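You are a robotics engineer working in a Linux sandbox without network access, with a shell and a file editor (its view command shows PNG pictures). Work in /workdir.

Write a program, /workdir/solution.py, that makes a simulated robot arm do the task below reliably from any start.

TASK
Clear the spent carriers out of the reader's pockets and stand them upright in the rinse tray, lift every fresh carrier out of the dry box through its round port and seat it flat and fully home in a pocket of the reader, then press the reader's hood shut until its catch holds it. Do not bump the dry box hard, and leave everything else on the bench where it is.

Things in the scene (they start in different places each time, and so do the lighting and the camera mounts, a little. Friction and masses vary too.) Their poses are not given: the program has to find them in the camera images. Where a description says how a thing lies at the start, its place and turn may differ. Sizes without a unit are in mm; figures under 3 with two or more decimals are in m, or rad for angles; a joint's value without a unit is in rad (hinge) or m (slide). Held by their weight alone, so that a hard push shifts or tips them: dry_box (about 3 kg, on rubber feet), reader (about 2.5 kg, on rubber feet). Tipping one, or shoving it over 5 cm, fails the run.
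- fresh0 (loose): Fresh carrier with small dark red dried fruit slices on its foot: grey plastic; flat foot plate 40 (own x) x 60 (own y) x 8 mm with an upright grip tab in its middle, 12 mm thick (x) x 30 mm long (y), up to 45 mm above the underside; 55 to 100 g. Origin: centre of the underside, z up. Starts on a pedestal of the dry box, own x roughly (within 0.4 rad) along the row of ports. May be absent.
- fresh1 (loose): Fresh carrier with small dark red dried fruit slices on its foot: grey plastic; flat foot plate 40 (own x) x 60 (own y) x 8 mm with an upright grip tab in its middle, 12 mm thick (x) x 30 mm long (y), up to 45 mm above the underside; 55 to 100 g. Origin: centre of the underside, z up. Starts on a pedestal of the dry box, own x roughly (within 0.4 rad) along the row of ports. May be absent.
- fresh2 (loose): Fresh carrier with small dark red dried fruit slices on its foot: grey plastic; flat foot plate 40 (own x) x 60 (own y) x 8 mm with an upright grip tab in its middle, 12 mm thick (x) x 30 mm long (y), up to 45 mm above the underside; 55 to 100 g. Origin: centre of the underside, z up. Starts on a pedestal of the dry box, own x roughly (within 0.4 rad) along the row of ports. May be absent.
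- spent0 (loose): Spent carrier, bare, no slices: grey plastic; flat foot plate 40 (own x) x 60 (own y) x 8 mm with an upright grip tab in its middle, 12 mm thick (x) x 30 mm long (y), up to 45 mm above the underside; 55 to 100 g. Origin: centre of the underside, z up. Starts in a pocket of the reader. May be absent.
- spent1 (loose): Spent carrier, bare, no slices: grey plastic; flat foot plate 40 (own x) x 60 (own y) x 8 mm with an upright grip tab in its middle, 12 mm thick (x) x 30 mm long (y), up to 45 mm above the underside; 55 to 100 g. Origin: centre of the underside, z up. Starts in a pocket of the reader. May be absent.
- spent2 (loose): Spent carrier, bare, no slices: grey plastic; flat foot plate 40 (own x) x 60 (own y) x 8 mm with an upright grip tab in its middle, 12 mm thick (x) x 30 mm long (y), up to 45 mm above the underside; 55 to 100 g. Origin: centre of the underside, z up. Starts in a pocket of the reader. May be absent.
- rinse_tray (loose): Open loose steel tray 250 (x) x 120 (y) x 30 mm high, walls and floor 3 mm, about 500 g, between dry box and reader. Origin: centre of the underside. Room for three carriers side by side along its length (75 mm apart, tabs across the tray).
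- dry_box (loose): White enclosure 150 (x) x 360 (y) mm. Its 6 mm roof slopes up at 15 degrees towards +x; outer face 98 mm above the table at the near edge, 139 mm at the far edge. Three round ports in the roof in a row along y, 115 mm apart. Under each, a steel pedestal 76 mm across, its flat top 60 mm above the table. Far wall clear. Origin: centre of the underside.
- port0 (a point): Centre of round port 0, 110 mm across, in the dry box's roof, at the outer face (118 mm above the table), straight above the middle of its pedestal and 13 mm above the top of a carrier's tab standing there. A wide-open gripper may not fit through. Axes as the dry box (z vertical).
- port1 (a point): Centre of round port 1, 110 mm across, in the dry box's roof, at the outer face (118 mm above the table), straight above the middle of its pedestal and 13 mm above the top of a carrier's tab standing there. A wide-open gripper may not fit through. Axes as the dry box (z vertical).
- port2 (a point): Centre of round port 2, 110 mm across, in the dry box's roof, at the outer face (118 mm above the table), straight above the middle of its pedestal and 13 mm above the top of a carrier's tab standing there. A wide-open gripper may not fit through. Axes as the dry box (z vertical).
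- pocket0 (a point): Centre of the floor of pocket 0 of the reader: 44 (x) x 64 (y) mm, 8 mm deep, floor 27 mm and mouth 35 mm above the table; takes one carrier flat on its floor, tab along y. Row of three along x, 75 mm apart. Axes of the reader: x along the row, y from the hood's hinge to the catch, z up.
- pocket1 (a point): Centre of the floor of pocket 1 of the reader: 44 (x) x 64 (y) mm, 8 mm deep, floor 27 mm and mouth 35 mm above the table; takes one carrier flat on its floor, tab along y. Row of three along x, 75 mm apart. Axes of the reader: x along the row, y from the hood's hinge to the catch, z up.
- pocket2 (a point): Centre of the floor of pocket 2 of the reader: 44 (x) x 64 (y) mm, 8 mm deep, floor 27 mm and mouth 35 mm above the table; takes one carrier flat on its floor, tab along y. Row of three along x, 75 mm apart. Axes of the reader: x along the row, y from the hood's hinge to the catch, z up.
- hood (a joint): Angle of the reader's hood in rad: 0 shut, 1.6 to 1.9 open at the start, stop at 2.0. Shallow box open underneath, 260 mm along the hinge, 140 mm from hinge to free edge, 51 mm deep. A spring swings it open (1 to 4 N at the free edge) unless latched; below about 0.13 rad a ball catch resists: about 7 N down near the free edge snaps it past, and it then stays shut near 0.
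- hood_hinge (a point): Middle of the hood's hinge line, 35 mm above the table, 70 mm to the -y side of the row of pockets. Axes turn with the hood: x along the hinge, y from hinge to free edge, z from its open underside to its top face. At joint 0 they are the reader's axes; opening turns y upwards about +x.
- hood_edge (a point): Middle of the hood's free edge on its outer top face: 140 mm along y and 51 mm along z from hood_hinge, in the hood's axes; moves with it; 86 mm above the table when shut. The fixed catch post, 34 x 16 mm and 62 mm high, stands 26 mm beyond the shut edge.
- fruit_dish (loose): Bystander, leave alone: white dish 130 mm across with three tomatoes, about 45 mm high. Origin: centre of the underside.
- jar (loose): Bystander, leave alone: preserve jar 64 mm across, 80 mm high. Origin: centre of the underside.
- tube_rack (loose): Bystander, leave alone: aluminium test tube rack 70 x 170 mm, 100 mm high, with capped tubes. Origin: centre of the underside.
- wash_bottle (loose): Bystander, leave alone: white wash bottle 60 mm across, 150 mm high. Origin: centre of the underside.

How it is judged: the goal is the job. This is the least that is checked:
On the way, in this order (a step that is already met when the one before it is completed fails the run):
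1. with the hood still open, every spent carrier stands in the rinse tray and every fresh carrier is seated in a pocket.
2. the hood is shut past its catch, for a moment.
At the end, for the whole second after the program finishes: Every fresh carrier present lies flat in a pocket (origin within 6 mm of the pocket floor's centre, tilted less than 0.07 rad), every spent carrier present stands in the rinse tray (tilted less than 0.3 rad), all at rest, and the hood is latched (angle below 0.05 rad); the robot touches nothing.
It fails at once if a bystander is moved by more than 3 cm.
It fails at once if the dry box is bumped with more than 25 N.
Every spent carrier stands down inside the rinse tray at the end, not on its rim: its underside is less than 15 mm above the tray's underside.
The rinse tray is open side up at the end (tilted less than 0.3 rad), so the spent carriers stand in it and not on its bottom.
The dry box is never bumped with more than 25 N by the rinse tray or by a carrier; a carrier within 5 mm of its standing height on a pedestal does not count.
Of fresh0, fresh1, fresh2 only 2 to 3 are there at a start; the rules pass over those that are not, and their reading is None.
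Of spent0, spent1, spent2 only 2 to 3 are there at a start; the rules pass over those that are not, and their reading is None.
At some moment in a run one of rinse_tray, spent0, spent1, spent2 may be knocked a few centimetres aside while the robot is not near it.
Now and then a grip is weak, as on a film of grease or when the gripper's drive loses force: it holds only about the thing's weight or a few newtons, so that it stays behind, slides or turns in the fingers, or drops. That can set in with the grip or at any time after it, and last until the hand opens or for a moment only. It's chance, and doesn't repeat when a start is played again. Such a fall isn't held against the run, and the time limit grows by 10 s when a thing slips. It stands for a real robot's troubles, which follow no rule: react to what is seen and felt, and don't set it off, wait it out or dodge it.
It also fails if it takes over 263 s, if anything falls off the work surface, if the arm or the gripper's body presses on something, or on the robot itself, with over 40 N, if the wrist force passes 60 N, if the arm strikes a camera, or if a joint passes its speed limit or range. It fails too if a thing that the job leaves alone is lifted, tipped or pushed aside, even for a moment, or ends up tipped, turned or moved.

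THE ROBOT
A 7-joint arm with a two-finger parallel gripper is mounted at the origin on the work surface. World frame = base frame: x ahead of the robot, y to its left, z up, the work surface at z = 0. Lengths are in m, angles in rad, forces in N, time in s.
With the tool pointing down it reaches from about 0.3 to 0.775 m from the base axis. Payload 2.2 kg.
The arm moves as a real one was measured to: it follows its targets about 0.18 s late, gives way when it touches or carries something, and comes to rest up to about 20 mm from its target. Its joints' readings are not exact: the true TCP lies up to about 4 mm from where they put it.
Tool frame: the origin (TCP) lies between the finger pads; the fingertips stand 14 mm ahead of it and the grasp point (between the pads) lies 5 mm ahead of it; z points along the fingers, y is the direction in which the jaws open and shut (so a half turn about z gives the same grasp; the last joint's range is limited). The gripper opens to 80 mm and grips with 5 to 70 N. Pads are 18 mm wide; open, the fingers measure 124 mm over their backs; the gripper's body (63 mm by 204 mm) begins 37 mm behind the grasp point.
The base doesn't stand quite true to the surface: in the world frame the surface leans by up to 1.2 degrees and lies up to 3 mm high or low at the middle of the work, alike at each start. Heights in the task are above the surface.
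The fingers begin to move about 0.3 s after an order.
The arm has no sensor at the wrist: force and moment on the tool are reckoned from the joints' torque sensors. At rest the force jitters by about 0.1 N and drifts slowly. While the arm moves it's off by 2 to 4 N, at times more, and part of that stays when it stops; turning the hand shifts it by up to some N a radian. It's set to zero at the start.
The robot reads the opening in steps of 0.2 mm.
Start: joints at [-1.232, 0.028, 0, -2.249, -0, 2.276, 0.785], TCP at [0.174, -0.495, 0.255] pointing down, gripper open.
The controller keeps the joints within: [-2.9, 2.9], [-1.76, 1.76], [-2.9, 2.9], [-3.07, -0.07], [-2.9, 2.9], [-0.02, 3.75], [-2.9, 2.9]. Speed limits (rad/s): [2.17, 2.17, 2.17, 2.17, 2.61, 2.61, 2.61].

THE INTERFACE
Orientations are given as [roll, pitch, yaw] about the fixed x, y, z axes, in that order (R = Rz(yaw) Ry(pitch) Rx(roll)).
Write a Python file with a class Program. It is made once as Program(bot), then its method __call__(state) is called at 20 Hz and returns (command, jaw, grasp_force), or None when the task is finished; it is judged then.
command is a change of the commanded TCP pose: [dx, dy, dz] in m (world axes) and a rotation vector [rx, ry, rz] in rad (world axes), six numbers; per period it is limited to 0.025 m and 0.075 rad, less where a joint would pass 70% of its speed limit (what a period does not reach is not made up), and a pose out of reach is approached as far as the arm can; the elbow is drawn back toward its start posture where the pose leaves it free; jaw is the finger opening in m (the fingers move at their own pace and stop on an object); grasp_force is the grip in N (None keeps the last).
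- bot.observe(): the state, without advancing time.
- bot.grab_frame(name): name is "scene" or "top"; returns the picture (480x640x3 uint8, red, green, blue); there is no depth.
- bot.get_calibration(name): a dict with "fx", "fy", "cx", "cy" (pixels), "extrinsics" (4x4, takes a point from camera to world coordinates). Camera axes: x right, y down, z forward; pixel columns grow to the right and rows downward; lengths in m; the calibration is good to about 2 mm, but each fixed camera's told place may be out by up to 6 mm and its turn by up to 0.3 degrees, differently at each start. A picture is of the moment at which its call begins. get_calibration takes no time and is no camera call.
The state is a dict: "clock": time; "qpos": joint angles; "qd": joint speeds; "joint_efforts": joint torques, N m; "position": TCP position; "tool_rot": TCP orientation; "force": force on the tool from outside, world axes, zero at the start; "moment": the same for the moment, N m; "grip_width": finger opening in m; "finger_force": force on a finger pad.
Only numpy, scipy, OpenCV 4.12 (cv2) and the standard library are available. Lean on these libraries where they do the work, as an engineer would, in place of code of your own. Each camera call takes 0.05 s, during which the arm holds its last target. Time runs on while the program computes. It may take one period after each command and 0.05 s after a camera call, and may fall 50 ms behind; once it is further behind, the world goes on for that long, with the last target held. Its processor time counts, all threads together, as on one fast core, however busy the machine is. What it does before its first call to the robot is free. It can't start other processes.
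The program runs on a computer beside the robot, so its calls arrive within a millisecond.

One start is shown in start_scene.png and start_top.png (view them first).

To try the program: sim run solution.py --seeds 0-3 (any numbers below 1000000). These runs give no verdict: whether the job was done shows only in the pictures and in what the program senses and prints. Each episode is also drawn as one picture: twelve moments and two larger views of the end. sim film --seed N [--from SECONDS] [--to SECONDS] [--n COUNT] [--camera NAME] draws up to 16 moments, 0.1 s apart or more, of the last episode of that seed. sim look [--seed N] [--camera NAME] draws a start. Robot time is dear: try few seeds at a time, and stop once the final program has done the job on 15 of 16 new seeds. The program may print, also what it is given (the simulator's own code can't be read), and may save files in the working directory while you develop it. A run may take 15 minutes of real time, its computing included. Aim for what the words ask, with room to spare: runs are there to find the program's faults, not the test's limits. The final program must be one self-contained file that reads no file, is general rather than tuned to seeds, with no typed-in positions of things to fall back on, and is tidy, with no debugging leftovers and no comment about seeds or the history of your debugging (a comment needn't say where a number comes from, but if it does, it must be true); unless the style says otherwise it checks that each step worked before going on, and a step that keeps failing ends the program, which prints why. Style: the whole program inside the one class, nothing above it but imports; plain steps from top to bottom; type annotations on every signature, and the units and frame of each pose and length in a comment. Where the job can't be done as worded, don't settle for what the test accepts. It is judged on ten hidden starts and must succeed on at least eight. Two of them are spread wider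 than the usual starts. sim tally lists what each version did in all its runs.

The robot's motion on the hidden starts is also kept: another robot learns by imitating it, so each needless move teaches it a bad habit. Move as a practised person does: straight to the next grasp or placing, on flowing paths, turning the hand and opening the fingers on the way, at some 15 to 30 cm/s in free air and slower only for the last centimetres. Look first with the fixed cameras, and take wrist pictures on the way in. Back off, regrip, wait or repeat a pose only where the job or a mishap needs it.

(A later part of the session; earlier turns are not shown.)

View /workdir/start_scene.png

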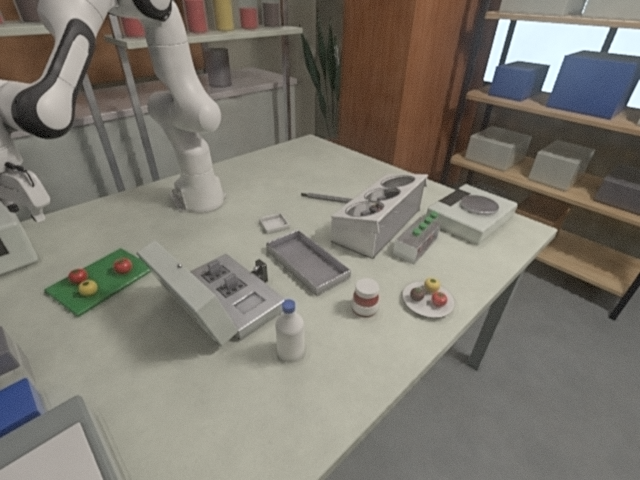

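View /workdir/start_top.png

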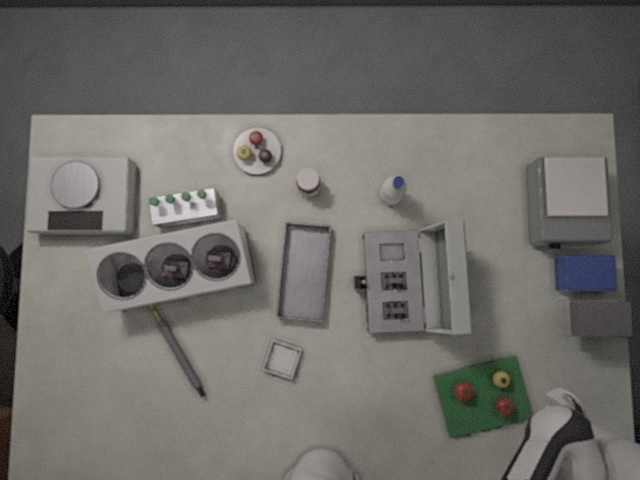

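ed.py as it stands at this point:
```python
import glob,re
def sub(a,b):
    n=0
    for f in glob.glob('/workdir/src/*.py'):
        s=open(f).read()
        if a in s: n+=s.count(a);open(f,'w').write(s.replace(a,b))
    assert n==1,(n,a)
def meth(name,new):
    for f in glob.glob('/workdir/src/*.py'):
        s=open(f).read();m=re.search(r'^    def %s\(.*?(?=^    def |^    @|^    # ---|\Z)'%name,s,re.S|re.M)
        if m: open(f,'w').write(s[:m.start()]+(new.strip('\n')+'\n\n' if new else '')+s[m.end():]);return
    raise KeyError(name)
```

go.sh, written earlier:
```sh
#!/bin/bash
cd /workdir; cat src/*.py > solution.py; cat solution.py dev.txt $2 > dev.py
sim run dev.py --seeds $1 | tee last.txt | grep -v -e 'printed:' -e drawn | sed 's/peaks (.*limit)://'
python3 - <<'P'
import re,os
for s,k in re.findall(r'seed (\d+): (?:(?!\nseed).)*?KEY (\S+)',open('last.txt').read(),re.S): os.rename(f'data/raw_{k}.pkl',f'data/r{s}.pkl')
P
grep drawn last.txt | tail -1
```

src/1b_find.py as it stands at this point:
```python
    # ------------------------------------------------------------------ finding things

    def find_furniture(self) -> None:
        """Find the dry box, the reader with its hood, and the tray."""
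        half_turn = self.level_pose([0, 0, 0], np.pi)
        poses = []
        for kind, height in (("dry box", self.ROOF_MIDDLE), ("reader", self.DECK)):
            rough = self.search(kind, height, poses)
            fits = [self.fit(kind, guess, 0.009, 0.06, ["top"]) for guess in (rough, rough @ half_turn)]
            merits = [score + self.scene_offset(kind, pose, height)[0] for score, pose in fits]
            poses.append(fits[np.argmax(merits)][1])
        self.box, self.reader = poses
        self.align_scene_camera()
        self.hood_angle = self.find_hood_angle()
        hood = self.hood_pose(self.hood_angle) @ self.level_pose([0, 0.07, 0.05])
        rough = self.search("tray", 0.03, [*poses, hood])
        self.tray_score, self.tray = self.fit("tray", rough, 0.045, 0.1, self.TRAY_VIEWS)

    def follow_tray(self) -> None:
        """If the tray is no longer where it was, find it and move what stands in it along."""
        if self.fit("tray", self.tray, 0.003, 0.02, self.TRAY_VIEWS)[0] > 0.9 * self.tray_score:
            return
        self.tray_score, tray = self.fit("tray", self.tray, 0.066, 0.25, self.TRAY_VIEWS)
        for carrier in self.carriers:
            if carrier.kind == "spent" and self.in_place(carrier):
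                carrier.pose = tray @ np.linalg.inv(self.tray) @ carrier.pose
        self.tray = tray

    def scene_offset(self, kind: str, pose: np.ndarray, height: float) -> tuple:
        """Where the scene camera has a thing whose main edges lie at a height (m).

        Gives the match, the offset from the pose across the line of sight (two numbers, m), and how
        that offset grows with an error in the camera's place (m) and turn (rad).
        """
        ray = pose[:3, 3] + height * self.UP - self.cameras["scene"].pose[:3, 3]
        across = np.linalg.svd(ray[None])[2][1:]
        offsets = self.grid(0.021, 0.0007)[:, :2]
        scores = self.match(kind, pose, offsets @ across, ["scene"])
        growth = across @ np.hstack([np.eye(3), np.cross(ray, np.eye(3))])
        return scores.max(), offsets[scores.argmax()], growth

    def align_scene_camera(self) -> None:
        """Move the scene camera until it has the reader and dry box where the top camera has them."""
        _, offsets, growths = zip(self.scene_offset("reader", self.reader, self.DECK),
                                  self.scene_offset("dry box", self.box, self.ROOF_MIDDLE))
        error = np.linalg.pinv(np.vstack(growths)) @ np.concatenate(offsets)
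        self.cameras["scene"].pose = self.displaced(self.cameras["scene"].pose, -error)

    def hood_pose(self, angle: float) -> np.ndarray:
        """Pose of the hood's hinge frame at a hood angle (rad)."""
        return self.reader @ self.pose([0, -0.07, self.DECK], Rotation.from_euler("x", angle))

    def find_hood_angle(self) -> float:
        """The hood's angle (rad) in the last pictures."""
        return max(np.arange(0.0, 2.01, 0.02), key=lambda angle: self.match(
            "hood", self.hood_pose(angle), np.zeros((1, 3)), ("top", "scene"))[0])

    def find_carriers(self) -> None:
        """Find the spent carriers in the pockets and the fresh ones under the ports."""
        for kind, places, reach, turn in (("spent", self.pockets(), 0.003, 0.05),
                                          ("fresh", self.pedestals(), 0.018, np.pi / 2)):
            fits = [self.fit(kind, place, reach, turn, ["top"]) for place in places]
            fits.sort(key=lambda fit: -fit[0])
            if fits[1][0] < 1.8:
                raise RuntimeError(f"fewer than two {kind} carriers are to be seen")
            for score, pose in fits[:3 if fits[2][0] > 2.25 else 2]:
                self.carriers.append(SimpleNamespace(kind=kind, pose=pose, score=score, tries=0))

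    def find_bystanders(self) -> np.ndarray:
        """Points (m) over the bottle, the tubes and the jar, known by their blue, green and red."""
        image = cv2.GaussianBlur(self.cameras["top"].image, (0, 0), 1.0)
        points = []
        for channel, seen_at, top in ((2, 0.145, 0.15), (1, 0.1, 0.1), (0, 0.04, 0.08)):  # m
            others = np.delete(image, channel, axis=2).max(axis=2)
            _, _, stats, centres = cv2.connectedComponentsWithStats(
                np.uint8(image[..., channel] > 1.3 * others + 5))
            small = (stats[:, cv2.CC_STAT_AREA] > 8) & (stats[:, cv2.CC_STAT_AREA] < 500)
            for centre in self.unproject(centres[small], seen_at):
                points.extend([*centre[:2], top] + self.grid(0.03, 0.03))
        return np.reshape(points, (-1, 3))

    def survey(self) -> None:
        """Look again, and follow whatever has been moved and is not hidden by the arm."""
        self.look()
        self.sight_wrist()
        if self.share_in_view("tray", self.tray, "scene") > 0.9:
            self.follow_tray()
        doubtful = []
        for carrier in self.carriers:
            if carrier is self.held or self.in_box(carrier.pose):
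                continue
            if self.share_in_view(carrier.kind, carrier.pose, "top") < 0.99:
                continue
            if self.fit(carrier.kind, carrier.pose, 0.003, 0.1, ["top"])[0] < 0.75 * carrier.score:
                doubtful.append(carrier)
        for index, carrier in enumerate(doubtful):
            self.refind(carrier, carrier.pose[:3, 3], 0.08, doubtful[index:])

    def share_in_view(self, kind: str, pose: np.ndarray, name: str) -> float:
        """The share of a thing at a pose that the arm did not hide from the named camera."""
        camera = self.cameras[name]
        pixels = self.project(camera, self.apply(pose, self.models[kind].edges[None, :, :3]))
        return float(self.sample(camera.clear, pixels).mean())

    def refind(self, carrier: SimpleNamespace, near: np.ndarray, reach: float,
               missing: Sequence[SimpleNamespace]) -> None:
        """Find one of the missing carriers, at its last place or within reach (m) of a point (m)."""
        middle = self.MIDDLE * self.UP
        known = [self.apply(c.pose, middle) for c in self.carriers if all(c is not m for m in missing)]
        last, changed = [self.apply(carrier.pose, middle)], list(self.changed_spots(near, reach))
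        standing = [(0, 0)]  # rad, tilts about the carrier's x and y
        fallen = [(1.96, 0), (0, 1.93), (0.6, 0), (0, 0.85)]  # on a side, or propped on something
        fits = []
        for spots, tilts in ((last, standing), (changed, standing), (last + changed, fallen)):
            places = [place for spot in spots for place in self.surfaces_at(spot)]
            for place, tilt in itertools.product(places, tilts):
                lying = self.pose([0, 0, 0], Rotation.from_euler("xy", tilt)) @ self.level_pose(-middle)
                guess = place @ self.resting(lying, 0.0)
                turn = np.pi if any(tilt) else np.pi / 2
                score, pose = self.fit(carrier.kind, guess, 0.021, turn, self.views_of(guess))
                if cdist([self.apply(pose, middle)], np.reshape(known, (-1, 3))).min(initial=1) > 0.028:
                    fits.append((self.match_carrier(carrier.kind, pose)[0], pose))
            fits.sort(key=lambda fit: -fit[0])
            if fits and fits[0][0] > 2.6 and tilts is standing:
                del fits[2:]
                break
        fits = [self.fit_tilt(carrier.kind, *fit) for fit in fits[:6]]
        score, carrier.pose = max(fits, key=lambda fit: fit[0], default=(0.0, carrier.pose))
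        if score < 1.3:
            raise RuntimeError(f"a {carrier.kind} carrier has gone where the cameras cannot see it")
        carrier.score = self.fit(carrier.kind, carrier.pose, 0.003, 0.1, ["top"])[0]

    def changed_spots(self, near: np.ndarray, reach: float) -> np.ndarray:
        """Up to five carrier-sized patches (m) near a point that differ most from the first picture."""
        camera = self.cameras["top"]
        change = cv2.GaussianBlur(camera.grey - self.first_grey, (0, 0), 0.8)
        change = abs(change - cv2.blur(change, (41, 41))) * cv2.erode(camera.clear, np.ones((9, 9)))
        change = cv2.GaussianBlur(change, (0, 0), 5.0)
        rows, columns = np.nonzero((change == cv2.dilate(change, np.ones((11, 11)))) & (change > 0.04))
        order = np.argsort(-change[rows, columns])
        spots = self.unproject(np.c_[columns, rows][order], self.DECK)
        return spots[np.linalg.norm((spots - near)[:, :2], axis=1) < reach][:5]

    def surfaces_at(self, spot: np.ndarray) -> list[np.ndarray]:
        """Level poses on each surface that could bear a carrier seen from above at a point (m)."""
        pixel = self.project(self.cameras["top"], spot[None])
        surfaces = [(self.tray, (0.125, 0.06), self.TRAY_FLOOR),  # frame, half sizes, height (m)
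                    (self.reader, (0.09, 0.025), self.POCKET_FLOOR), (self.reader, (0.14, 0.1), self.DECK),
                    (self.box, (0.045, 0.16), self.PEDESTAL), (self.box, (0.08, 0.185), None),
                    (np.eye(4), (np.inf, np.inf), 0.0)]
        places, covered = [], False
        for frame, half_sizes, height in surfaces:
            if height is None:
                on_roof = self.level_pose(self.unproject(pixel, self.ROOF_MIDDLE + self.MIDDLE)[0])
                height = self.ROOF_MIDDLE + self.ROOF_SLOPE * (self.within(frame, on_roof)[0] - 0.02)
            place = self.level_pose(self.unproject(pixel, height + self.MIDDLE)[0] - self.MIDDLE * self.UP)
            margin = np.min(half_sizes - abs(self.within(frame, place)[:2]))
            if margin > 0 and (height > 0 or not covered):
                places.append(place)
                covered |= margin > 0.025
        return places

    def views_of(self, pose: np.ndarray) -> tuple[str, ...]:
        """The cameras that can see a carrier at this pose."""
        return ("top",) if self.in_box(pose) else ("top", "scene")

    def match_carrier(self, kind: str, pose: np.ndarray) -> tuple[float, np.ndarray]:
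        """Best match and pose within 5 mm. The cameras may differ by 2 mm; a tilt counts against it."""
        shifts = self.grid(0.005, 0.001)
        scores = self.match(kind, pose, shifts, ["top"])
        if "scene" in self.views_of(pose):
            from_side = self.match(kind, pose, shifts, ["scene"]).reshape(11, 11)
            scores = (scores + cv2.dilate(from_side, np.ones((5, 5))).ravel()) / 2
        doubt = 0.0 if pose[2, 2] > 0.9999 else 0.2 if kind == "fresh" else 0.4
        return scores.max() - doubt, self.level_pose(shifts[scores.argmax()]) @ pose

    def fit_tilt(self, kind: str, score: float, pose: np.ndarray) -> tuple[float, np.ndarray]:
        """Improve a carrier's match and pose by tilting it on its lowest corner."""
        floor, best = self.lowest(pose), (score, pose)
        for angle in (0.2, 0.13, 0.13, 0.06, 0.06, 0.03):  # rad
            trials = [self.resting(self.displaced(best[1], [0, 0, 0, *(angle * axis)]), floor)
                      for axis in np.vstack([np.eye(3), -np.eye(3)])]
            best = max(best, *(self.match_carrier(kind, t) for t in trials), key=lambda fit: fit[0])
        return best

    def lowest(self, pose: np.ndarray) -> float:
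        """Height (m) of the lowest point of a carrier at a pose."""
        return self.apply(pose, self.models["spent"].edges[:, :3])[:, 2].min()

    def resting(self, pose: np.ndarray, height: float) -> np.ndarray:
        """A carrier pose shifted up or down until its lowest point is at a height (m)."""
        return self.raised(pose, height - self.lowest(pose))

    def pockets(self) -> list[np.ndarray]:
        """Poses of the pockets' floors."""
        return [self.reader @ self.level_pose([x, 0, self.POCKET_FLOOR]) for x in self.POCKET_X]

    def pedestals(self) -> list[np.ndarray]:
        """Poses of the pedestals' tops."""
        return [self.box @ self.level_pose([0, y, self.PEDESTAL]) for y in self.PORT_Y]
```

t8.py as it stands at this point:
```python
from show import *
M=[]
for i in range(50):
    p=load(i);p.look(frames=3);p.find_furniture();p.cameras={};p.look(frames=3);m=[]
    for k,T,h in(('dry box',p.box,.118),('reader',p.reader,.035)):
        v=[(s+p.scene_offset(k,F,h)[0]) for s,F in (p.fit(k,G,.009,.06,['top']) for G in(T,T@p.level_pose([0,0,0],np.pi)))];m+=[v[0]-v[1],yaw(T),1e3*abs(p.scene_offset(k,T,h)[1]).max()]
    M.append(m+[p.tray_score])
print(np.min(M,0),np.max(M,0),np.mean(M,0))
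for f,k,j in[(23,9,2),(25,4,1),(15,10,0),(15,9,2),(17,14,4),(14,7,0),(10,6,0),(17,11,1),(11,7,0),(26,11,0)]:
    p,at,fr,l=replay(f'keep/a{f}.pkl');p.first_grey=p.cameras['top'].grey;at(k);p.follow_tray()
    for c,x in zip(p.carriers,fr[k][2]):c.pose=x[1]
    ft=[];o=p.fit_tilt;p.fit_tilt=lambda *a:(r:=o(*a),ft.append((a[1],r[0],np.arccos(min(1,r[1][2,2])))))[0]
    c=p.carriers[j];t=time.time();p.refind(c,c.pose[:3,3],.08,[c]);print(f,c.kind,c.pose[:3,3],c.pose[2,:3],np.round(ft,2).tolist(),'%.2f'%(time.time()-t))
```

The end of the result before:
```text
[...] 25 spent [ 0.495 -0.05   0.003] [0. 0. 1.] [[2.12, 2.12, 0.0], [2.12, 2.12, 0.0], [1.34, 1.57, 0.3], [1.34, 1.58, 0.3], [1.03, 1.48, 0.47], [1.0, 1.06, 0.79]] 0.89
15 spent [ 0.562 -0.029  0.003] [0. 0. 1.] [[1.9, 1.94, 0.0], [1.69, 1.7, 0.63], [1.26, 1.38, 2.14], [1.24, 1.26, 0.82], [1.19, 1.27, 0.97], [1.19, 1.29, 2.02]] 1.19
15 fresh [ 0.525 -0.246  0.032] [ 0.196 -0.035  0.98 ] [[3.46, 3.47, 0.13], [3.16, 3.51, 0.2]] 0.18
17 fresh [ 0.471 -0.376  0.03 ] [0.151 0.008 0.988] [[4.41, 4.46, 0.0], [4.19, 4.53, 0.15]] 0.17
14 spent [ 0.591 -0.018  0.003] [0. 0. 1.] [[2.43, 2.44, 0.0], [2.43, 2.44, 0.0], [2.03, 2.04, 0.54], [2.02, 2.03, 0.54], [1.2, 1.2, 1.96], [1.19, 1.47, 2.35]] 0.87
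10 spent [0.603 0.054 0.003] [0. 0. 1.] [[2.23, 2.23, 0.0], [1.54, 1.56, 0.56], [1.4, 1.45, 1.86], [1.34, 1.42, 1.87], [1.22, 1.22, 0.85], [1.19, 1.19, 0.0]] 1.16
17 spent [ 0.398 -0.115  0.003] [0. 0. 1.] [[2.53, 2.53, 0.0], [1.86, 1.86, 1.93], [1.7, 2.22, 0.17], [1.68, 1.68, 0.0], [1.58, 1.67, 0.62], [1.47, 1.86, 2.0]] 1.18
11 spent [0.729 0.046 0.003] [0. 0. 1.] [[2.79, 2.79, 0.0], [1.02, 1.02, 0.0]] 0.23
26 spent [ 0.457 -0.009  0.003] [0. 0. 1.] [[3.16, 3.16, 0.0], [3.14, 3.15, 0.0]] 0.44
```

```bash
cd /workdir; python3 - <<'E'
from ed import *
sub('''            if fits and fits[0][0] > 2.6 and tilts is standing:
                del fits[2:]
                break
''','''            if fits and tilts is standing:
                as_expected = np.linalg.norm(self.within(carrier.pose, fits[0][1])) < 0.008
                if fits[0][0] > (1.8 if as_expected else 2.6):
                    del fits[2:]
                    break
''')
s=open('dev.txt').read()
s=s.replace("np.arccos(min(1,r[1][2,2]))))","np.arccos(min(1,r[1][2,2])),round(1e3*r[1][2,3])))").replace("if not s.in_place(c) or","if c.kind=='fresh' or not s.in_place(c) or").replace("if s.held.kind=='fresh' and s.in_pocket(p):","if s.held.kind=='fresh' and s.__dict__.pop('cn',0):").replace("s.P('CORNER'","s.cn=1;s.P('CORNER'").replace("s.P('down',s.held.kind,mm(h),mm(s.difference(place,s.tcp)),mm(s.state['grip_width']))","(s.held.kind=='fresh' or abs(h)>.003) and not s.load_lost() and s.P('down',s.held.kind,mm(s.difference(place,s.tcp)[:3]),mm(s.state['grip_width']),mm(s.grip[:3,3]))")
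open('dev.txt','w').write(s)
E
./go.sh 21-32
```

```text
seed 21: ran (129.76 s, 28.21 s of it while the program computed)
   {'wrist_N': 10.65, 'joint_speed': 0.66}
    13.4 WEAK 8.9 0.012031 [ 0.469 -0.148  0.11 ]
    13.5 firm 50.0 0.011576999999999999 [ 0.469 -0.128  0.12 ]
    24.1 down fresh [-1.   1.3 -0.9] 11.8 [-0.  -0.2 47.4]
    28.7 REFIND 8 fresh inf->4.87 [ 541.7 -135.3   27. ] up [0. 0. 1.] [-0.6  0.6  0. ] [[4.04, 0.0, 27.0], [3.95, 0.0, 35.0]]
    29.4 WEAK 16.6 0.011803999999999999 [0.512 0.507 0.108]
    34.2 firm 50.0 0.011576999999999999 [ 0.465 -0.159  0.077]
    34.2 down fresh [-0.4  1.6  2.1] 11.6 [-0.   0.6 47.6]
    37.0 REFIND 10 fresh inf->4.88 [ 470.9 -162.3   42.4] up [-0.075 -0.468  0.881] [ 0.6 -5.6 15.4] [[3.0, 0.0, 35.0], [3.16, 0.49, 42.0]]
    37.0 GRIP fresh [ 470.9 -162.3   42.4] [-0.075 -0.468  0.881] jaw [ 1. -0.  0.] pitch -0.00
    40.6 REFIND 11 spent 2.95->2.98 [433.7  77.6   3. ] up [0. 0. 1.] [ 26.3 -11.3   0. ] [[2.43, 0.0, 3.0], [2.43, 0.0, 3.0], [2.17, 0.15, 8.0], [1.56, 0.0, 0.0], [1.54, 0.58, 20.0], [1.54, 0.58, 17.0]]
    40.6 REFIND 11 spent 3.14->3.41 [500.2  67.3   3. ] up [0. 0. 1.] [ 24.9 -12.    0. ] [[2.69, 0.0, 3.0]]
    46.4 down fresh [-1.5 -0.5 20.7] 10.7 [ 0.  -1.  45.8]
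    50.6 CORNER [-0.2  2.   0. ] 10.9
    50.6 release [-0.5  2.3 19.1]
    50.7 TRAY MOVED [ 29.7 -13.    4. ]
    50.7 REFIND 12 spent 2.98->3.29 [500.1  67.2   3. ] up [0. 0. 1.] [36.7  2.6  0. ] [[2.65, 0.0, 3.0], [2.49, 0.0, 3.0]]
    50.7 REFIND 12 spent 3.41->2.28 [570.1 108.7  19.1] up [-0.633  0.122  0.765] [40.1 54.1 16.1] [[1.53, 0.0, 0.0], [1.53, 0.0, 3.0], [1.94, 0.75, 18.0], [1.99, 0.7, 19.0], [1.37, 0.79, 17.0], [1.3, 0.0, 0.0]]
    54.1 MISHAP fresh [ 0.468 -0.159  0.093] 0.026785999999999997
    56.0 REFIND 14 fresh inf->4.59 [ 468.7 -148.9   35. ] up [0. 0. 1.] [-1.6  7.8  8. ] [[3.03, 0.0, 35.0], [2.96, 0.0, 27.0]]
    56.0 GRIP spent [570.1 108.7  19.1] [-0.633  0.122  0.765] jaw [-0.  1. -0.] pitch -0.10
    59.9 WEAK 0.0 0.001816 [0.554 0.079 0.055]
    60.0 MISHAP spent [0.554 0.079 0.056] 0.000454
    60.0 firm 0.0 0.000454 [0.554 0.079 0.056]
    63.9 REFIND 17 spent 2.28->2.35 [570.7 109.3  18. ] up [-0.661  0.173  0.73 ] [ 0.6  0.5 -1. ] [[1.65, 0.85, 42.0], [1.72, 0.91, 51.0], [1.96, 0.75, 18.0], [1.96, 0.75, 18.0], [1.48, 0.85, 18.0], [1.48, 0.0, 0.0]]
    63.9 GRIP spent [570.7 109.3  18. ] [-0.661  0.173  0.73 ] jaw [-0.  1. -0.] pitch -0.30
    72.2 WEAK 0.0 0.001816 [0.553 0.08  0.053]
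    72.3 MISHAP spent [0.554 0.079 0.053] 0.000454
    72.3 firm 0.0 0.000454 [0.554 0.079 0.053]
    76.3 REFIND 20 spent 2.35->2.32 [570.6 109.5  18. ] up [-0.661  0.173  0.73 ] [-0.1  0.2  0. ] [[1.71, 0.91, 51.0], [1.63, 0.85, 42.0], [1.93, 0.75, 18.0], [1.94, 0.75, 18.0], [1.48, 0.0, 0.0], [1.47, 0.0, 3.0]]
    76.3 GRIP spent [570.6 109.5  18. ] [-0.661  0.173  0.73 ] jaw [-0.  1. -0.] pitch -0.30
    84.2 WEAK 0.0 0.001816 [0.553 0.08  0.053]
    84.3 MISHAP spent [0.554 0.079 0.053] 0.000454
    84.3 firm 0.0 0.000454 [0.554 0.079 0.053]
    88.3 REFIND 23 spent 2.32->2.34 [570.7 109.5  18. ] up [-0.661  0.173  0.73 ] [0.2 0.  0. ] [[1.65, 0.85, 42.0], [1.73, 0.91, 51.0], [1.49, 0.85, 18.0], [1.48, 0.0, 0.0], [1.94, 0.75, 18.0], [1.94, 0.75, 18.0]]
    88.3 GRIP spent [570.7 109.5  18. ] [-0.661  0.173  0.73 ] jaw [-0.  1. -0.] pitch -0.30
    96.2 WEAK 0.0 0.001816 [0.554 0.079 0.053]
    96.3 MISHAP spent [0.554 0.079 0.053] 0.000454
    96.3 firm 0.0 0.000454 [0.554 0.079 0.053]
    100.3 REFIND 26 spent 2.34->2.33 [570.7 109.2  18. ] up [-0.661  0.173  0.73 ] [ 0.  -0.3  0. ] [[1.79, 0.91, 43.0], [1.75, 0.91, 51.0], [1.95, 0.75, 18.0], [1.95, 0.75, 18.0], [1.47, 0.85, 18.0], [1.47, 0.0, 0.0]]
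    100.3 GRIP spent [570.7 109.2  18. ] [-0.661  0.173  0.73 ] jaw [-0.  1. -0.] pitch -0.30
    108.5 WEAK 0.0 0.001816 [0.554 0.079 0.053]
    108.6 MISHAP spent [0.554 0.079 0.053] 0.000454
    108.6 firm 0.0 0.000454 [0.554 0.079 0.053]
    112.5 REFIND 29 spent 2.33->2.35 [571.  109.2  18. ] up [-0.661  0.173  0.73 ] [0.3 0.  0. ] [[1.72, 0.91, 51.0], [1.77, 0.91, 43.0], [1.97, 0.75, 18.0], [1.97, 0.75, 18.0], [1.47, 0.85, 18.0], [1.46, 0.0, 0.0]]
    112.5 GRIP spent [571.  109.2  18. ] [-0.661  0.173  0.73 ] jaw [-0.  1. -0.] pitch -0.30
    120.7 WEAK 0.0 0.001816 [0.553 0.079 0.053]
    120.8 MISHAP spent [0.553 0.079 0.053] 0.000454
    120.8 firm 0.0 0.000454 [0.553 0.079 0.053]
    124.8 REFIND 32 spent 2.35->2.33 [570.9 109.2  18. ] up [-0.661  0.173  0.73 ] [-0.1  0.   0. ] [[1.73, 0.88, 43.0], [1.72, 0.91, 51.0], [1.92, 0.75, 18.0], [1.93, 0.75, 18.0], [1.47, 0.0, 0.0], [1.47, 0.0, 3.0]]
    Stopped: a spent carrier is not in place after 7 tries
    KEY 0.456068 [('spent', 1, [30.2, -0.7, 3.0]), ('spent', 8, [94.0, 51.2, 18.0]), ('fresh', 1, [-0.4, 0.7, 0.0]), ('fresh', 2, [0.6, 7.9, 8.0])]
seed 22: ran (69.48 s, 2.13 s of it while the program computed)
   {'wrist_N': 25.23, 'joint_speed': 0.55}
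    31.5 down fresh [-0.2  0.7  7.1] 11.8 [-0.  -0.1 45.3]
    36.2 CORNER [-1.5 -1.3  0. ] 11.8
    36.2 release [-1.1 -1.5 -0.4]
    40.6 REFIND 10 fresh inf->6.66 [ 508.5 -356.2   27. ] up [0. 0. 1.] [ 0.3 -0.3  0. ] [[5.28, 0.0, 27.0], [4.87, 0.0, 35.0]]
    45.9 down fresh [ 0.4  0.4 -0.4] 11.8 [-0.  -0.4 46.5]
    50.7 REFIND 12 fresh inf->6.42 [ 434.1 -365.1   27. ] up [0. 0. 1.] [ 0.4 -0.7  0. ] [[5.08, 0.0, 27.0], [4.7, 0.0, 35.0]]
    56.3 down fresh [1.  0.7 6.5] 11.8 [-0.  -0.5 47.2]
    60.9 CORNER [0.4 4.  0. ] 11.8
    60.9 release [ 0.   3.6 -0.5]
    63.6 REFIND 14 fresh inf->6.13 [ 359.6 -373.2   27. ] up [0. 0. 1.] [ 0.4 -0.3  0. ] [[4.78, 0.0, 27.0], [4.44, 0.0, 35.0]]
    KEY 0.428891 [('spent', 1, [7.7, -1.3, 3.0]), ('spent', 1, [80.9, 0.4, 3.0]), ('spent', 1, [-67.3, -0.4, 3.0]), ('fresh', 1, [0.3, -0.7, 0.0]), ('fresh', 1, [0.3, -0.3, 0.0]), ('fresh', 1, [0.4, -0.3, 0.0])]
seed 23: ran (60.3 s, 3.2 s of it while the program computed)
   {'wrist_N': 24.71, 'joint_speed': 0.52}
    30.7 down fresh [ 0.   0.3 -0.2] 11.8 [-0.  -1.3 45.9]
    35.0 REFIND 10 spent 3.83->3.60 [ 622.8 -248.4    3. ] up [0. 0. 1.] [-23.2 -27.6   0. ] [[2.58, 0.0, 3.0], [2.3, 0.33, 14.0], [2.38, 0.38, 11.0], [1.87, 1.21, 22.0], [1.58, 1.96, 26.0], [1.54, 1.93, 26.0]]
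    35.0 REFIND 10 fresh inf->6.02 [ 375.5 -274.6   27. ] up [0. 0. 1.] [-1. -0.  0.] [[4.34, 0.0, 27.0], [4.11, 0.0, 35.0]]
    41.2 down fresh [ 1.1  0.5 -0.3] 11.8 [-0.  -0.5 46.9]
    45.9 REFIND 12 fresh inf->5.76 [ 436.4 -320.3   27. ] up [0. 0. 1.] [-0.6 -1.3  0. ] [[4.4, 0.0, 27.0], [4.11, 0.0, 35.0]]
    51.7 down fresh [ 0.5 -0.4 -0.5] 11.8 [-0.  -0.3 47.1]
    54.5 REFIND 14 fresh inf->5.45 [ 497.8 -365.4   27. ] up [0. 0. 1.] [ 0.3 -2.   0. ] [[4.53, 0.0, 27.0], [3.95, 0.0, 35.0]]
    KEY 0.446689 [('spent', 1, [-43.4, 0.7, 3.0]), ('spent', 1, [14.3, 1.8, 3.0]), ('spent', 1, [100.1, -26.9, 3.0]), ('fresh', 1, [-0.8, -0.6, 0.0]), ('fresh', 1, [1.4, -1.4, 0.0]), ('fresh', 1, [0.3, -1.4, 0.0])]
seed 24: ran (66.48 s, 2.23 s of it while the program computed)
   {'wrist_N': 23.4, 'joint_speed': 0.6}
    24.6 down fresh [0.2 0.3 6.4] 11.8 [ 0.  -0.1 44.8]
    29.3 CORNER [ 2.2 -2.9  0. ] 11.8
    29.3 release [ 3.  -3.3 -0.3]
    29.4 REFIND 7 spent 2.95->2.95 [ 618.  -121.9    3. ] up [0. 0. 1.] [ 12.5 -58.2   0. ] [[2.67, 0.0, 3.0], [2.57, 0.0, 0.0]]
    33.3 REFIND 8 fresh inf->5.20 [ 471.5 -274.5   27. ] up [0. 0. 1.] [ 1.  -1.3  0. ] [[4.93, 0.0, 27.0], [4.52, 0.0, 35.0]]
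    38.2 down fresh [ 0.7 -0.4  6.1] 11.8 [-0.   0.8 45.6]
    43.0 CORNER [ 0.5 -2.8  0. ] 11.8
    43.0 release [ 2.7 -4.8 -0.3]
    47.7 REFIND 10 fresh inf->4.10 [ 545.  -291.3   27. ] up [0. 0. 1.] [ 1.3 -2.   0. ] [[4.63, 0.0, 27.0], [4.36, 0.0, 35.0]]
    53.1 down fresh [ 1.4 -0.9  7.1] 11.8 [-0.   0.1 45.7]
    57.9 CORNER [-0.5 -2.   0. ] 11.8
    57.9 release [ 1.4 -5.1 -0.6]
    60.7 REFIND 12 fresh inf->5.03 [ 617.3 -307.1   27. ] up [0. 0. 1.] [ 0.4 -1.7  0. ] [[5.33, 0.0, 27.0], [4.98, 0.0, 35.0]]
    KEY 0.446208 [('spent', 1, [-87.9, -20.3, 3.0]), ('spent', 1, [43.1, -4.2, 3.0]), ('fresh', 1, [1.3, -1.1, 0.0]), ('fresh', 1, [1.7, -1.7, 0.0]), ('fresh', 1, [0.8, -1.6, 0.0])]
seed 25: ran (50.69 s, 1.44 s of it while the program computed)
   {'wrist_N': 27.6, 'joint_speed': 0.65}
    13.0 WEAK 14.3 0.011803999999999999 [ 0.521 -0.263  0.073]
    13.5 MISHAP spent [ 0.526 -0.253  0.096] 0.00227
    13.5 firm 0.0 0.00227 [ 0.526 -0.253  0.096]
    27.4 down fresh [ 0.3  0.7 -0.3] 11.8 [-0.  -0.2 46.2]
    32.1 REFIND 10 fresh inf->4.67 [ 516.5 -261.4   27. ] up [0. 0. 1.] [0.  0.3 0. ] [[4.25, 0.0, 27.0], [3.93, 0.0, 35.0]]
    34.0 WEAK 6.2 0.012031 [0.559 0.282 0.197]
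    34.1 firm 50.0 0.011576999999999999 [0.557 0.268 0.197]
    37.4 down fresh [0.4 0.6 7.4] 11.6 [-0.  -0.4 47.5]
    42.2 CORNER [-0.6  0.4  0. ] 11.6
    42.2 release [-0.4  1.1  0.6]
    KEY 0.431566 [('spent', 2, [34.0, -0.2, 3.0]), ('spent', 1, [-36.5, -2.8, 3.0]), ('fresh', 1, [0.1, 0.3, 0.0]), ('fresh', 1, [0.0, 0.0, 0.0])]
seed 26: ran (55.35 s, 2.0 s of it while the program computed)
   {'wrist_N': 25.99, 'joint_speed': 0.62}
    24.8 down fresh [-0.5  0.6 -0.6] 11.8 [-0.  -2.  46.4]
    29.7 REFIND 8 fresh inf->5.52 [ 471. -313.   27.] up [0. 0. 1.] [-0.3  0.   0. ] [[5.13, 0.0, 27.0], [4.52, 0.0, 35.0]]
    35.5 down fresh [ 0.8  0.6 -0.8] 11.8 [-0.  -0.  46.8]
    40.7 REFIND 10 fresh inf->5.16 [ 396.3 -312.9   27. ] up [0. 0. 1.] [ 0.  -1.3  0. ] [[4.93, 0.0, 27.0], [4.72, 0.0, 35.0]]
    46.8 down fresh [-0.3 -0.2 -0.9] 11.6 [-0.   0.9 47.3]
    49.5 REFIND 12 fresh inf->5.35 [ 547.3 -314.7   27. ] up [0. 0. 1.] [ 1.  -0.3  0. ] [[4.84, 0.0, 27.0], [4.4, 0.0, 35.0]]
    KEY 0.460519 [('spent', 1, [38.7, 0.9, 3.0]), ('spent', 1, [-32.6, 2.2, 3.0]), ('fresh', 1, [0.0, -1.3, 0.0]), ('fresh', 1, [1.0, -0.3, 0.0]), ('fresh', 1, [-0.3, -0.0, 0.0])]
seed 27: ran (116.64 s, 2.64 s of it while the program computed)
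   {'wrist_N': 9.78, 'joint_speed': 0.45}
    7.7 WEAK 14.4 0.011803999999999999 [ 0.58  -0.13   0.085]
    9.0 firm 50.0 0.011803999999999999 [ 0.582 -0.134  0.045]
    9.1 down spent [ 0.9 -1.1 -4. ] 11.8 [-0.  -1.3 45.9]
    23.7 down fresh [0.7 0.3 6.4] 11.8 [ 0.   0.4 44.5]
    28.5 CORNER [-0.  -1.9  0. ] 11.8
    28.5 release [ 0.8 -2.3 -0.3]
    33.1 REFIND 8 fresh inf->5.41 [ 430.6 -362.1   35. ] up [0. 0. 1.] [1.2 2.2 8. ] [[4.72, 0.0, 35.0], [4.56, 0.0, 27.0]]
    36.5 WEAK 7.4 0.012031 [ 0.498 -0.189  0.17 ]
    36.5 firm 50.1 0.011576999999999999 [ 0.499 -0.203  0.166]
    38.2 down fresh [ 0.8  0.2 11.1] 11.4 [-0.  -0.3 46.9]
    43.0 CORNER [-1.  -0.7  0. ] 11.4
    43.0 release [-0.6 -2.9  3.9]
    43.7 GRIP fresh [ 430.6 -362.1   35. ] [0. 0. 1.] jaw [ 1. -0.  0.] pitch 0.00
    47.9 down fresh [-0.9  1.2  7.6] 11.4 [ 0.   0.3 44.9]
    52.0 CORNER [1.2 0.  0. ] 11.4
    52.0 release [ 0.4 -4.7 14. ]
    52.6 MISHAP fresh [ 0.427 -0.365  0.087] 0.02724
    54.7 REFIND 13 fresh inf->5.35 [ 429.6 -368.8   35. ] up [0. 0. 1.] [ 0.2 -4.5  8. ] [[4.3, 0.0, 35.0], [4.18, 0.15, 32.0]]
    54.7 GRIP fresh [ 429.6 -368.8   35. ] [0. 0. 1.] jaw [ 1. -0.  0.] pitch 0.00
    60.0 down fresh [-0.1  0.   7.5] 11.6 [-0.   0.7 46.6]
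    64.0 CORNER [1.8 1.7 0. ] 11.6
    64.0 release [ 0.9 -0.8  8.6]
    64.7 MISHAP fresh [ 0.428 -0.362  0.082] 0.02724
    66.7 REFIND 17 fresh inf->5.20 [ 428.9 -365.4   35. ] up [0. 0. 1.] [-0.5 -1.1  8. ] [[4.23, 0.0, 35.0], [4.07, 0.17, 33.0]]
    66.7 GRIP fresh [ 428.9 -365.4   35. ] [0. 0. 1.] jaw [ 1. -0.  0.] pitch 0.00
    72.0 down fresh [-0.7  1.1  7.7] 11.6 [-0.   0.9 46.6]
    76.2 CORNER [1.1 1.5 0. ] 11.6
    76.2 release [-0.1 -1.5  8. ]
    76.8 MISHAP fresh [ 0.427 -0.362  0.082] 0.02724
    78.9 REFIND 21 fresh inf->5.26 [ 429.9 -364.4   35. ] up [0. 0. 1.] [ 0.5 -0.1  8. ] [[4.29, 0.0, 35.0], [4.09, 0.17, 33.0]]
    78.9 GRIP fresh [ 429.9 -364.4   35. ] [0. 0. 1.] jaw [ 1. -0.  0.] pitch 0.00
    84.0 down fresh [-1.   0.8  7.8] 11.6 [-0.   0.7 46.6]
    88.3 CORNER [1.5 0.3 0. ] 11.6
    88.3 release [ 0.4 -2.2  8.6]
    88.9 MISHAP fresh [ 0.427 -0.363  0.082] 0.02724
    90.9 REFIND 25 fresh inf->5.30 [ 429.6 -366.1   35. ] up [0. 0. 1.] [ 0.2 -1.8  8. ] [[4.16, 0.0, 35.0], [4.09, 0.18, 33.0]]
    90.9 GRIP fresh [ 429.6 -366.1   35. ] [0. 0. 1.] jaw [ 1. -0.  0.] pitch 0.00
    96.1 down fresh [0.  0.3 7.8] 11.6 [ 0.   0.7 46.6]
    100.2 CORNER [1.7 1.3 0. ] 11.6
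    100.2 release [ 0.8 -1.4  8.9]
    100.8 MISHAP fresh [ 0.427 -0.362  0.083] 0.02724
    102.9 REFIND 29 fresh inf->5.09 [ 429.6 -365.1   35. ] up [0. 0. 1.] [ 0.2 -0.8  8. ] [[4.17, 0.0, 35.0], [4.01, 0.15, 32.0]]
    102.9 GRIP fresh [ 429.6 -365.1   35. ] [0. 0. 1.] jaw [ 1. -0.  0.] pitch 0.00
    108.0 down fresh [-0.1  0.5  7.8] 11.6 [ 0.   0.7 46.6]
    112.2 CORNER [1.7 2.1 0. ] 11.6
    112.2 release [ 0.6 -0.7  8.2]
    112.8 MISHAP fresh [ 0.428 -0.362  0.082] 0.02724
    114.8 REFIND 33 fresh inf->5.19 [ 430.  -365.5   35. ] up [0. 0. 1.] [ 0.6 -1.2  8. ] [[4.22, 0.0, 35.0], [4.06, 0.2, 34.0]]
    Stopped: a fresh carrier is not in place after 7 tries
    KEY 0.434956 [('spent', 1, [-34.7, 1.0, 3.0]), ('spent', 1, [35.7, 0.6, 3.0]), ('fresh', 8, [0.6, -1.2, 8.0]), ('fresh', 1, [0.0, 0.0, 0.0])]
seed 28: ran (42.95 s, 1.85 s of it while the program computed)
   {'wrist_N': 27.97, 'joint_speed': 0.58}
    24.5 down fresh [-0.7  0.6 -0.4] 11.8 [-0.  -0.  45.3]
    29.0 REFIND 8 fresh inf->6.31 [ 516.2 -237.7   27. ] up [0. 0. 1.] [-0.3  0.3  0. ] [[4.86, 0.0, 27.0], [4.63, 0.0, 35.0]]
    34.3 down fresh [ 0.2  0.5 -0.7] 11.8 [-0.   0.1 46.4]
    34.5 REFIND 9 spent 3.89->3.97 [580.5 -61.5   3. ] up [0. 0. 1.] [-32.2 -31.7   0. ] [[2.79, 0.0, 3.0], [1.35, 0.0, 3.0]]
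    37.1 REFIND 10 fresh inf->6.23 [ 448.  -268.3   27. ] up [0. 0. 1.] [ 0.7 -1.3  0. ] [[4.77, 0.0, 27.0], [4.57, 0.0, 35.0]]
    KEY 0.455714 [('spent', 1, [42.7, 0.5, 3.0]), ('spent', 1, [-75.7, 15.9, 3.0]), ('fresh', 1, [-0.2, 0.4, 0.0]), ('fresh', 1, [0.1, -1.5, 0.0])]
seed 29: ran (60.43 s, 2.68 s of it while the program computed)
   {'wrist_N': 26.45, 'joint_speed': 0.68}
    6.4 WEAK 6.9 0.012031 [ 0.416 -0.222  0.086]
    6.4 firm 50.0 0.011576999999999999 [ 0.416 -0.223  0.091]
    27.5 REFIND 8 spent inf->4.06 [595.8  84.6   9.2] up [-0.013  0.199  0.98 ] [ -0.3 -30.7   6.2] [[2.45, 0.2, 9.0], [1.91, 0.0, 3.0], [1.68, 1.97, 35.0], [1.5, 0.83, 19.0], [1.61, 0.42, 17.0], [1.63, 2.15, 33.0]]
    33.6 down fresh [ 0.8  0.2 -0.8] 11.8 [-0.   0.5 46.8]
    34.2 GRIP spent [595.8  84.6   9.2] [-0.013  0.199  0.98 ] jaw [ 1. -0.  0.] pitch 0.00
    37.1 REFIND 10 fresh inf->6.25 [ 414.3 -218.7   27. ] up [0. 0. 1.] [-0.3 -0.3  0. ] [[5.04, 0.0, 27.0], [4.46, 0.0, 35.0]]
    42.0 down spent [ 1.7 -2.6 11.1] 11.4 [ 0.   0.6 45.7]
    48.6 WEAK 12.2 0.011803999999999999 [0.432 0.259 0.196]
    48.8 firm 50.0 0.011576999999999999 [0.434 0.233 0.195]
    52.0 down fresh [0.5 0.8 2. ] 11.6 [-0.  -0.4 47. ]
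    54.8 REFIND 14 fresh inf->6.48 [ 488.3 -231.4   27. ] up [0. 0. 1.] [-0.3 -0.7  0. ] [[5.29, 0.0, 27.0], [4.69, 0.0, 35.0]]
    KEY 0.460302 [('spent', 1, [-69.3, 1.0, 3.0]), ('spent', 2, [78.0, 3.0, 3.0]), ('spent', 1, [2.6, 2.4, 3.0]), ('fresh', 1, [-0.2, -0.3, 0.0]), ('fresh', 1, [-0.2, -0.7, 0.0])]
seed 30: ran (53.57 s, 1.72 s of it while the program computed)
   {'wrist_N': 24.33, 'joint_speed': 0.58}
    25.9 down fresh [ 0.3  0.2 -0.9] 11.8 [-0.  -1.4 46.8]
    31.2 REFIND 8 fresh inf->6.39 [ 440.3 -317.8   27. ] up [0. 0. 1.] [ 0.3 -0.   0. ] [[5.34, 0.0, 27.0], [4.91, 0.0, 35.0]]
    31.8 WEAK 10.2 0.012031 [0.463 0.478 0.108]
    32.2 MISHAP fresh [0.466 0.477 0.124] 0.003632
    32.2 firm 0.0 0.003632 [0.466 0.477 0.124]
    35.2 REFIND 9 fresh 4.54->4.70 [459.5 474.8  60. ] up [0. 0. 1.] [ 2.3  1.7 -0. ] [[4.7, 0.0, 60.0], [2.7, 0.0, 111.0]]
    45.0 down fresh [-0.   0.7 -1. ] 11.8 [-0.  -1.1 47.3]
    47.8 REFIND 12 fresh inf->5.73 [ 510.4 -343.    27. ] up [0. 0. 1.] [-0.   0.7  0. ] [[5.23, 0.0, 27.0], [5.1, 0.0, 35.0]]
    KEY 0.437904 [('spent', 1, [-31.4, -1.4, 3.0]), ('spent', 1, [39.3, -1.6, 3.0]), ('fresh', 2, [-0.2, 0.7, 0.0]), ('fresh', 1, [0.3, 0.1, 0.0])]
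seed 31: ran (54.69 s, 2.04 s of it while the program computed)
   {'wrist_N': 25.59, 'joint_speed': 0.52}
    22.5 WEAK 8.7 0.012031 [0.407 0.148 0.196]
    25.6 firm 50.0 0.011803999999999999 [ 0.477 -0.319  0.075]
    25.6 down fresh [0.7 0.4 3.6] 11.8 [ 0.   0.8 44.5]
    30.0 REFIND 8 fresh inf->3.80 [ 479.3 -319.    27. ] up [0. 0. 1.] [-3.   0.3  0. ] [[3.57, 0.0, 27.0], [3.4, 0.0, 35.0]]
    35.4 down fresh [-0.5  0.2 -0.5] 11.8 [-0.   0.2 46. ]
    35.5 REFIND 9 spent 3.57->3.71 [718.4   0.1   3. ] up [0. 0. 1.] [40.2 -0.7  0. ] [[2.73, 0.0, 3.0], [1.63, 0.0, 3.0]]
    40.3 REFIND 10 fresh inf->5.81 [ 557.  -309.2   27. ] up [0. 0. 1.] [0.3 0.3 0. ] [[4.81, 0.0, 27.0], [4.33, 0.0, 35.0]]
    46.1 down fresh [-0.6  0.8 -1. ] 11.8 [-0.   0.5 47.1]
    48.8 REFIND 12 fresh inf->5.77 [ 407.9 -330.1   27. ] up [0. 0. 1.] [-0. -1.  0.] [[4.63, 0.0, 27.0], [4.25, 0.0, 35.0]]
    KEY 0.435786 [('spent', 1, [73.2, 25.1, 3.0]), ('spent', 1, [-32.8, 1.5, 3.0]), ('fresh', 1, [-0.1, -1.0, 0.0]), ('fresh', 1, [-2.9, 0.7, 0.0]), ('fresh', 1, [0.3, 0.3, 0.0])]
seed 32: ran (59.53 s, 1.88 s of it while the program computed)
   {'wrist_N': 24.5, 'joint_speed': 0.64}
    25.0 down fresh [0.6 0.9 7. ] 11.8 [-0.  -0.2 46.6]
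    29.7 CORNER [-0.8 -3.3  0. ] 11.8
    29.7 release [-0.1 -3.5 -0.6]
    29.9 REFIND 7 spent 4.66->4.68 [492.4  82.    3. ] up [0. 0. 1.] [-36.6  15.4   0. ] [[3.76, 0.0, 3.0], [2.04, 0.0, 3.0]]
    34.6 REFIND 8 fresh inf->6.22 [ 600.  -202.5   27. ] up [0. 0. 1.] [ 1.  -0.3  0. ] [[5.37, 0.0, 27.0], [5.12, 0.0, 35.0]]
    40.0 down fresh [-0.5  0.3 -0.9] 11.8 [-0.  -0.5 46.6]
    45.1 REFIND 10 fresh inf->6.11 [ 532.4 -236.3   27. ] up [0. 0. 1.] [ 0.7 -1.   0. ] [[4.31, 0.0, 27.0], [4.12, 0.0, 35.0]]
    51.1 down fresh [-0.6  0.5 -1.4] 11.6 [-0.   0.2 47.6]
    KEY 0.449895 [('spent', 1, [34.0, -1.5, 3.0]), ('spent', 1, [-74.1, -10.3, 3.0]), ('fresh', 1, [0.8, -0.7, 0.0]), ('fresh', 1, [0.0, 0.0, 0.0]), ('fresh', 1, [0.2, -1.2, 0.0])]
12 run
seed 32 drawn, picture: /workdir/pics/film_98_32.png
```

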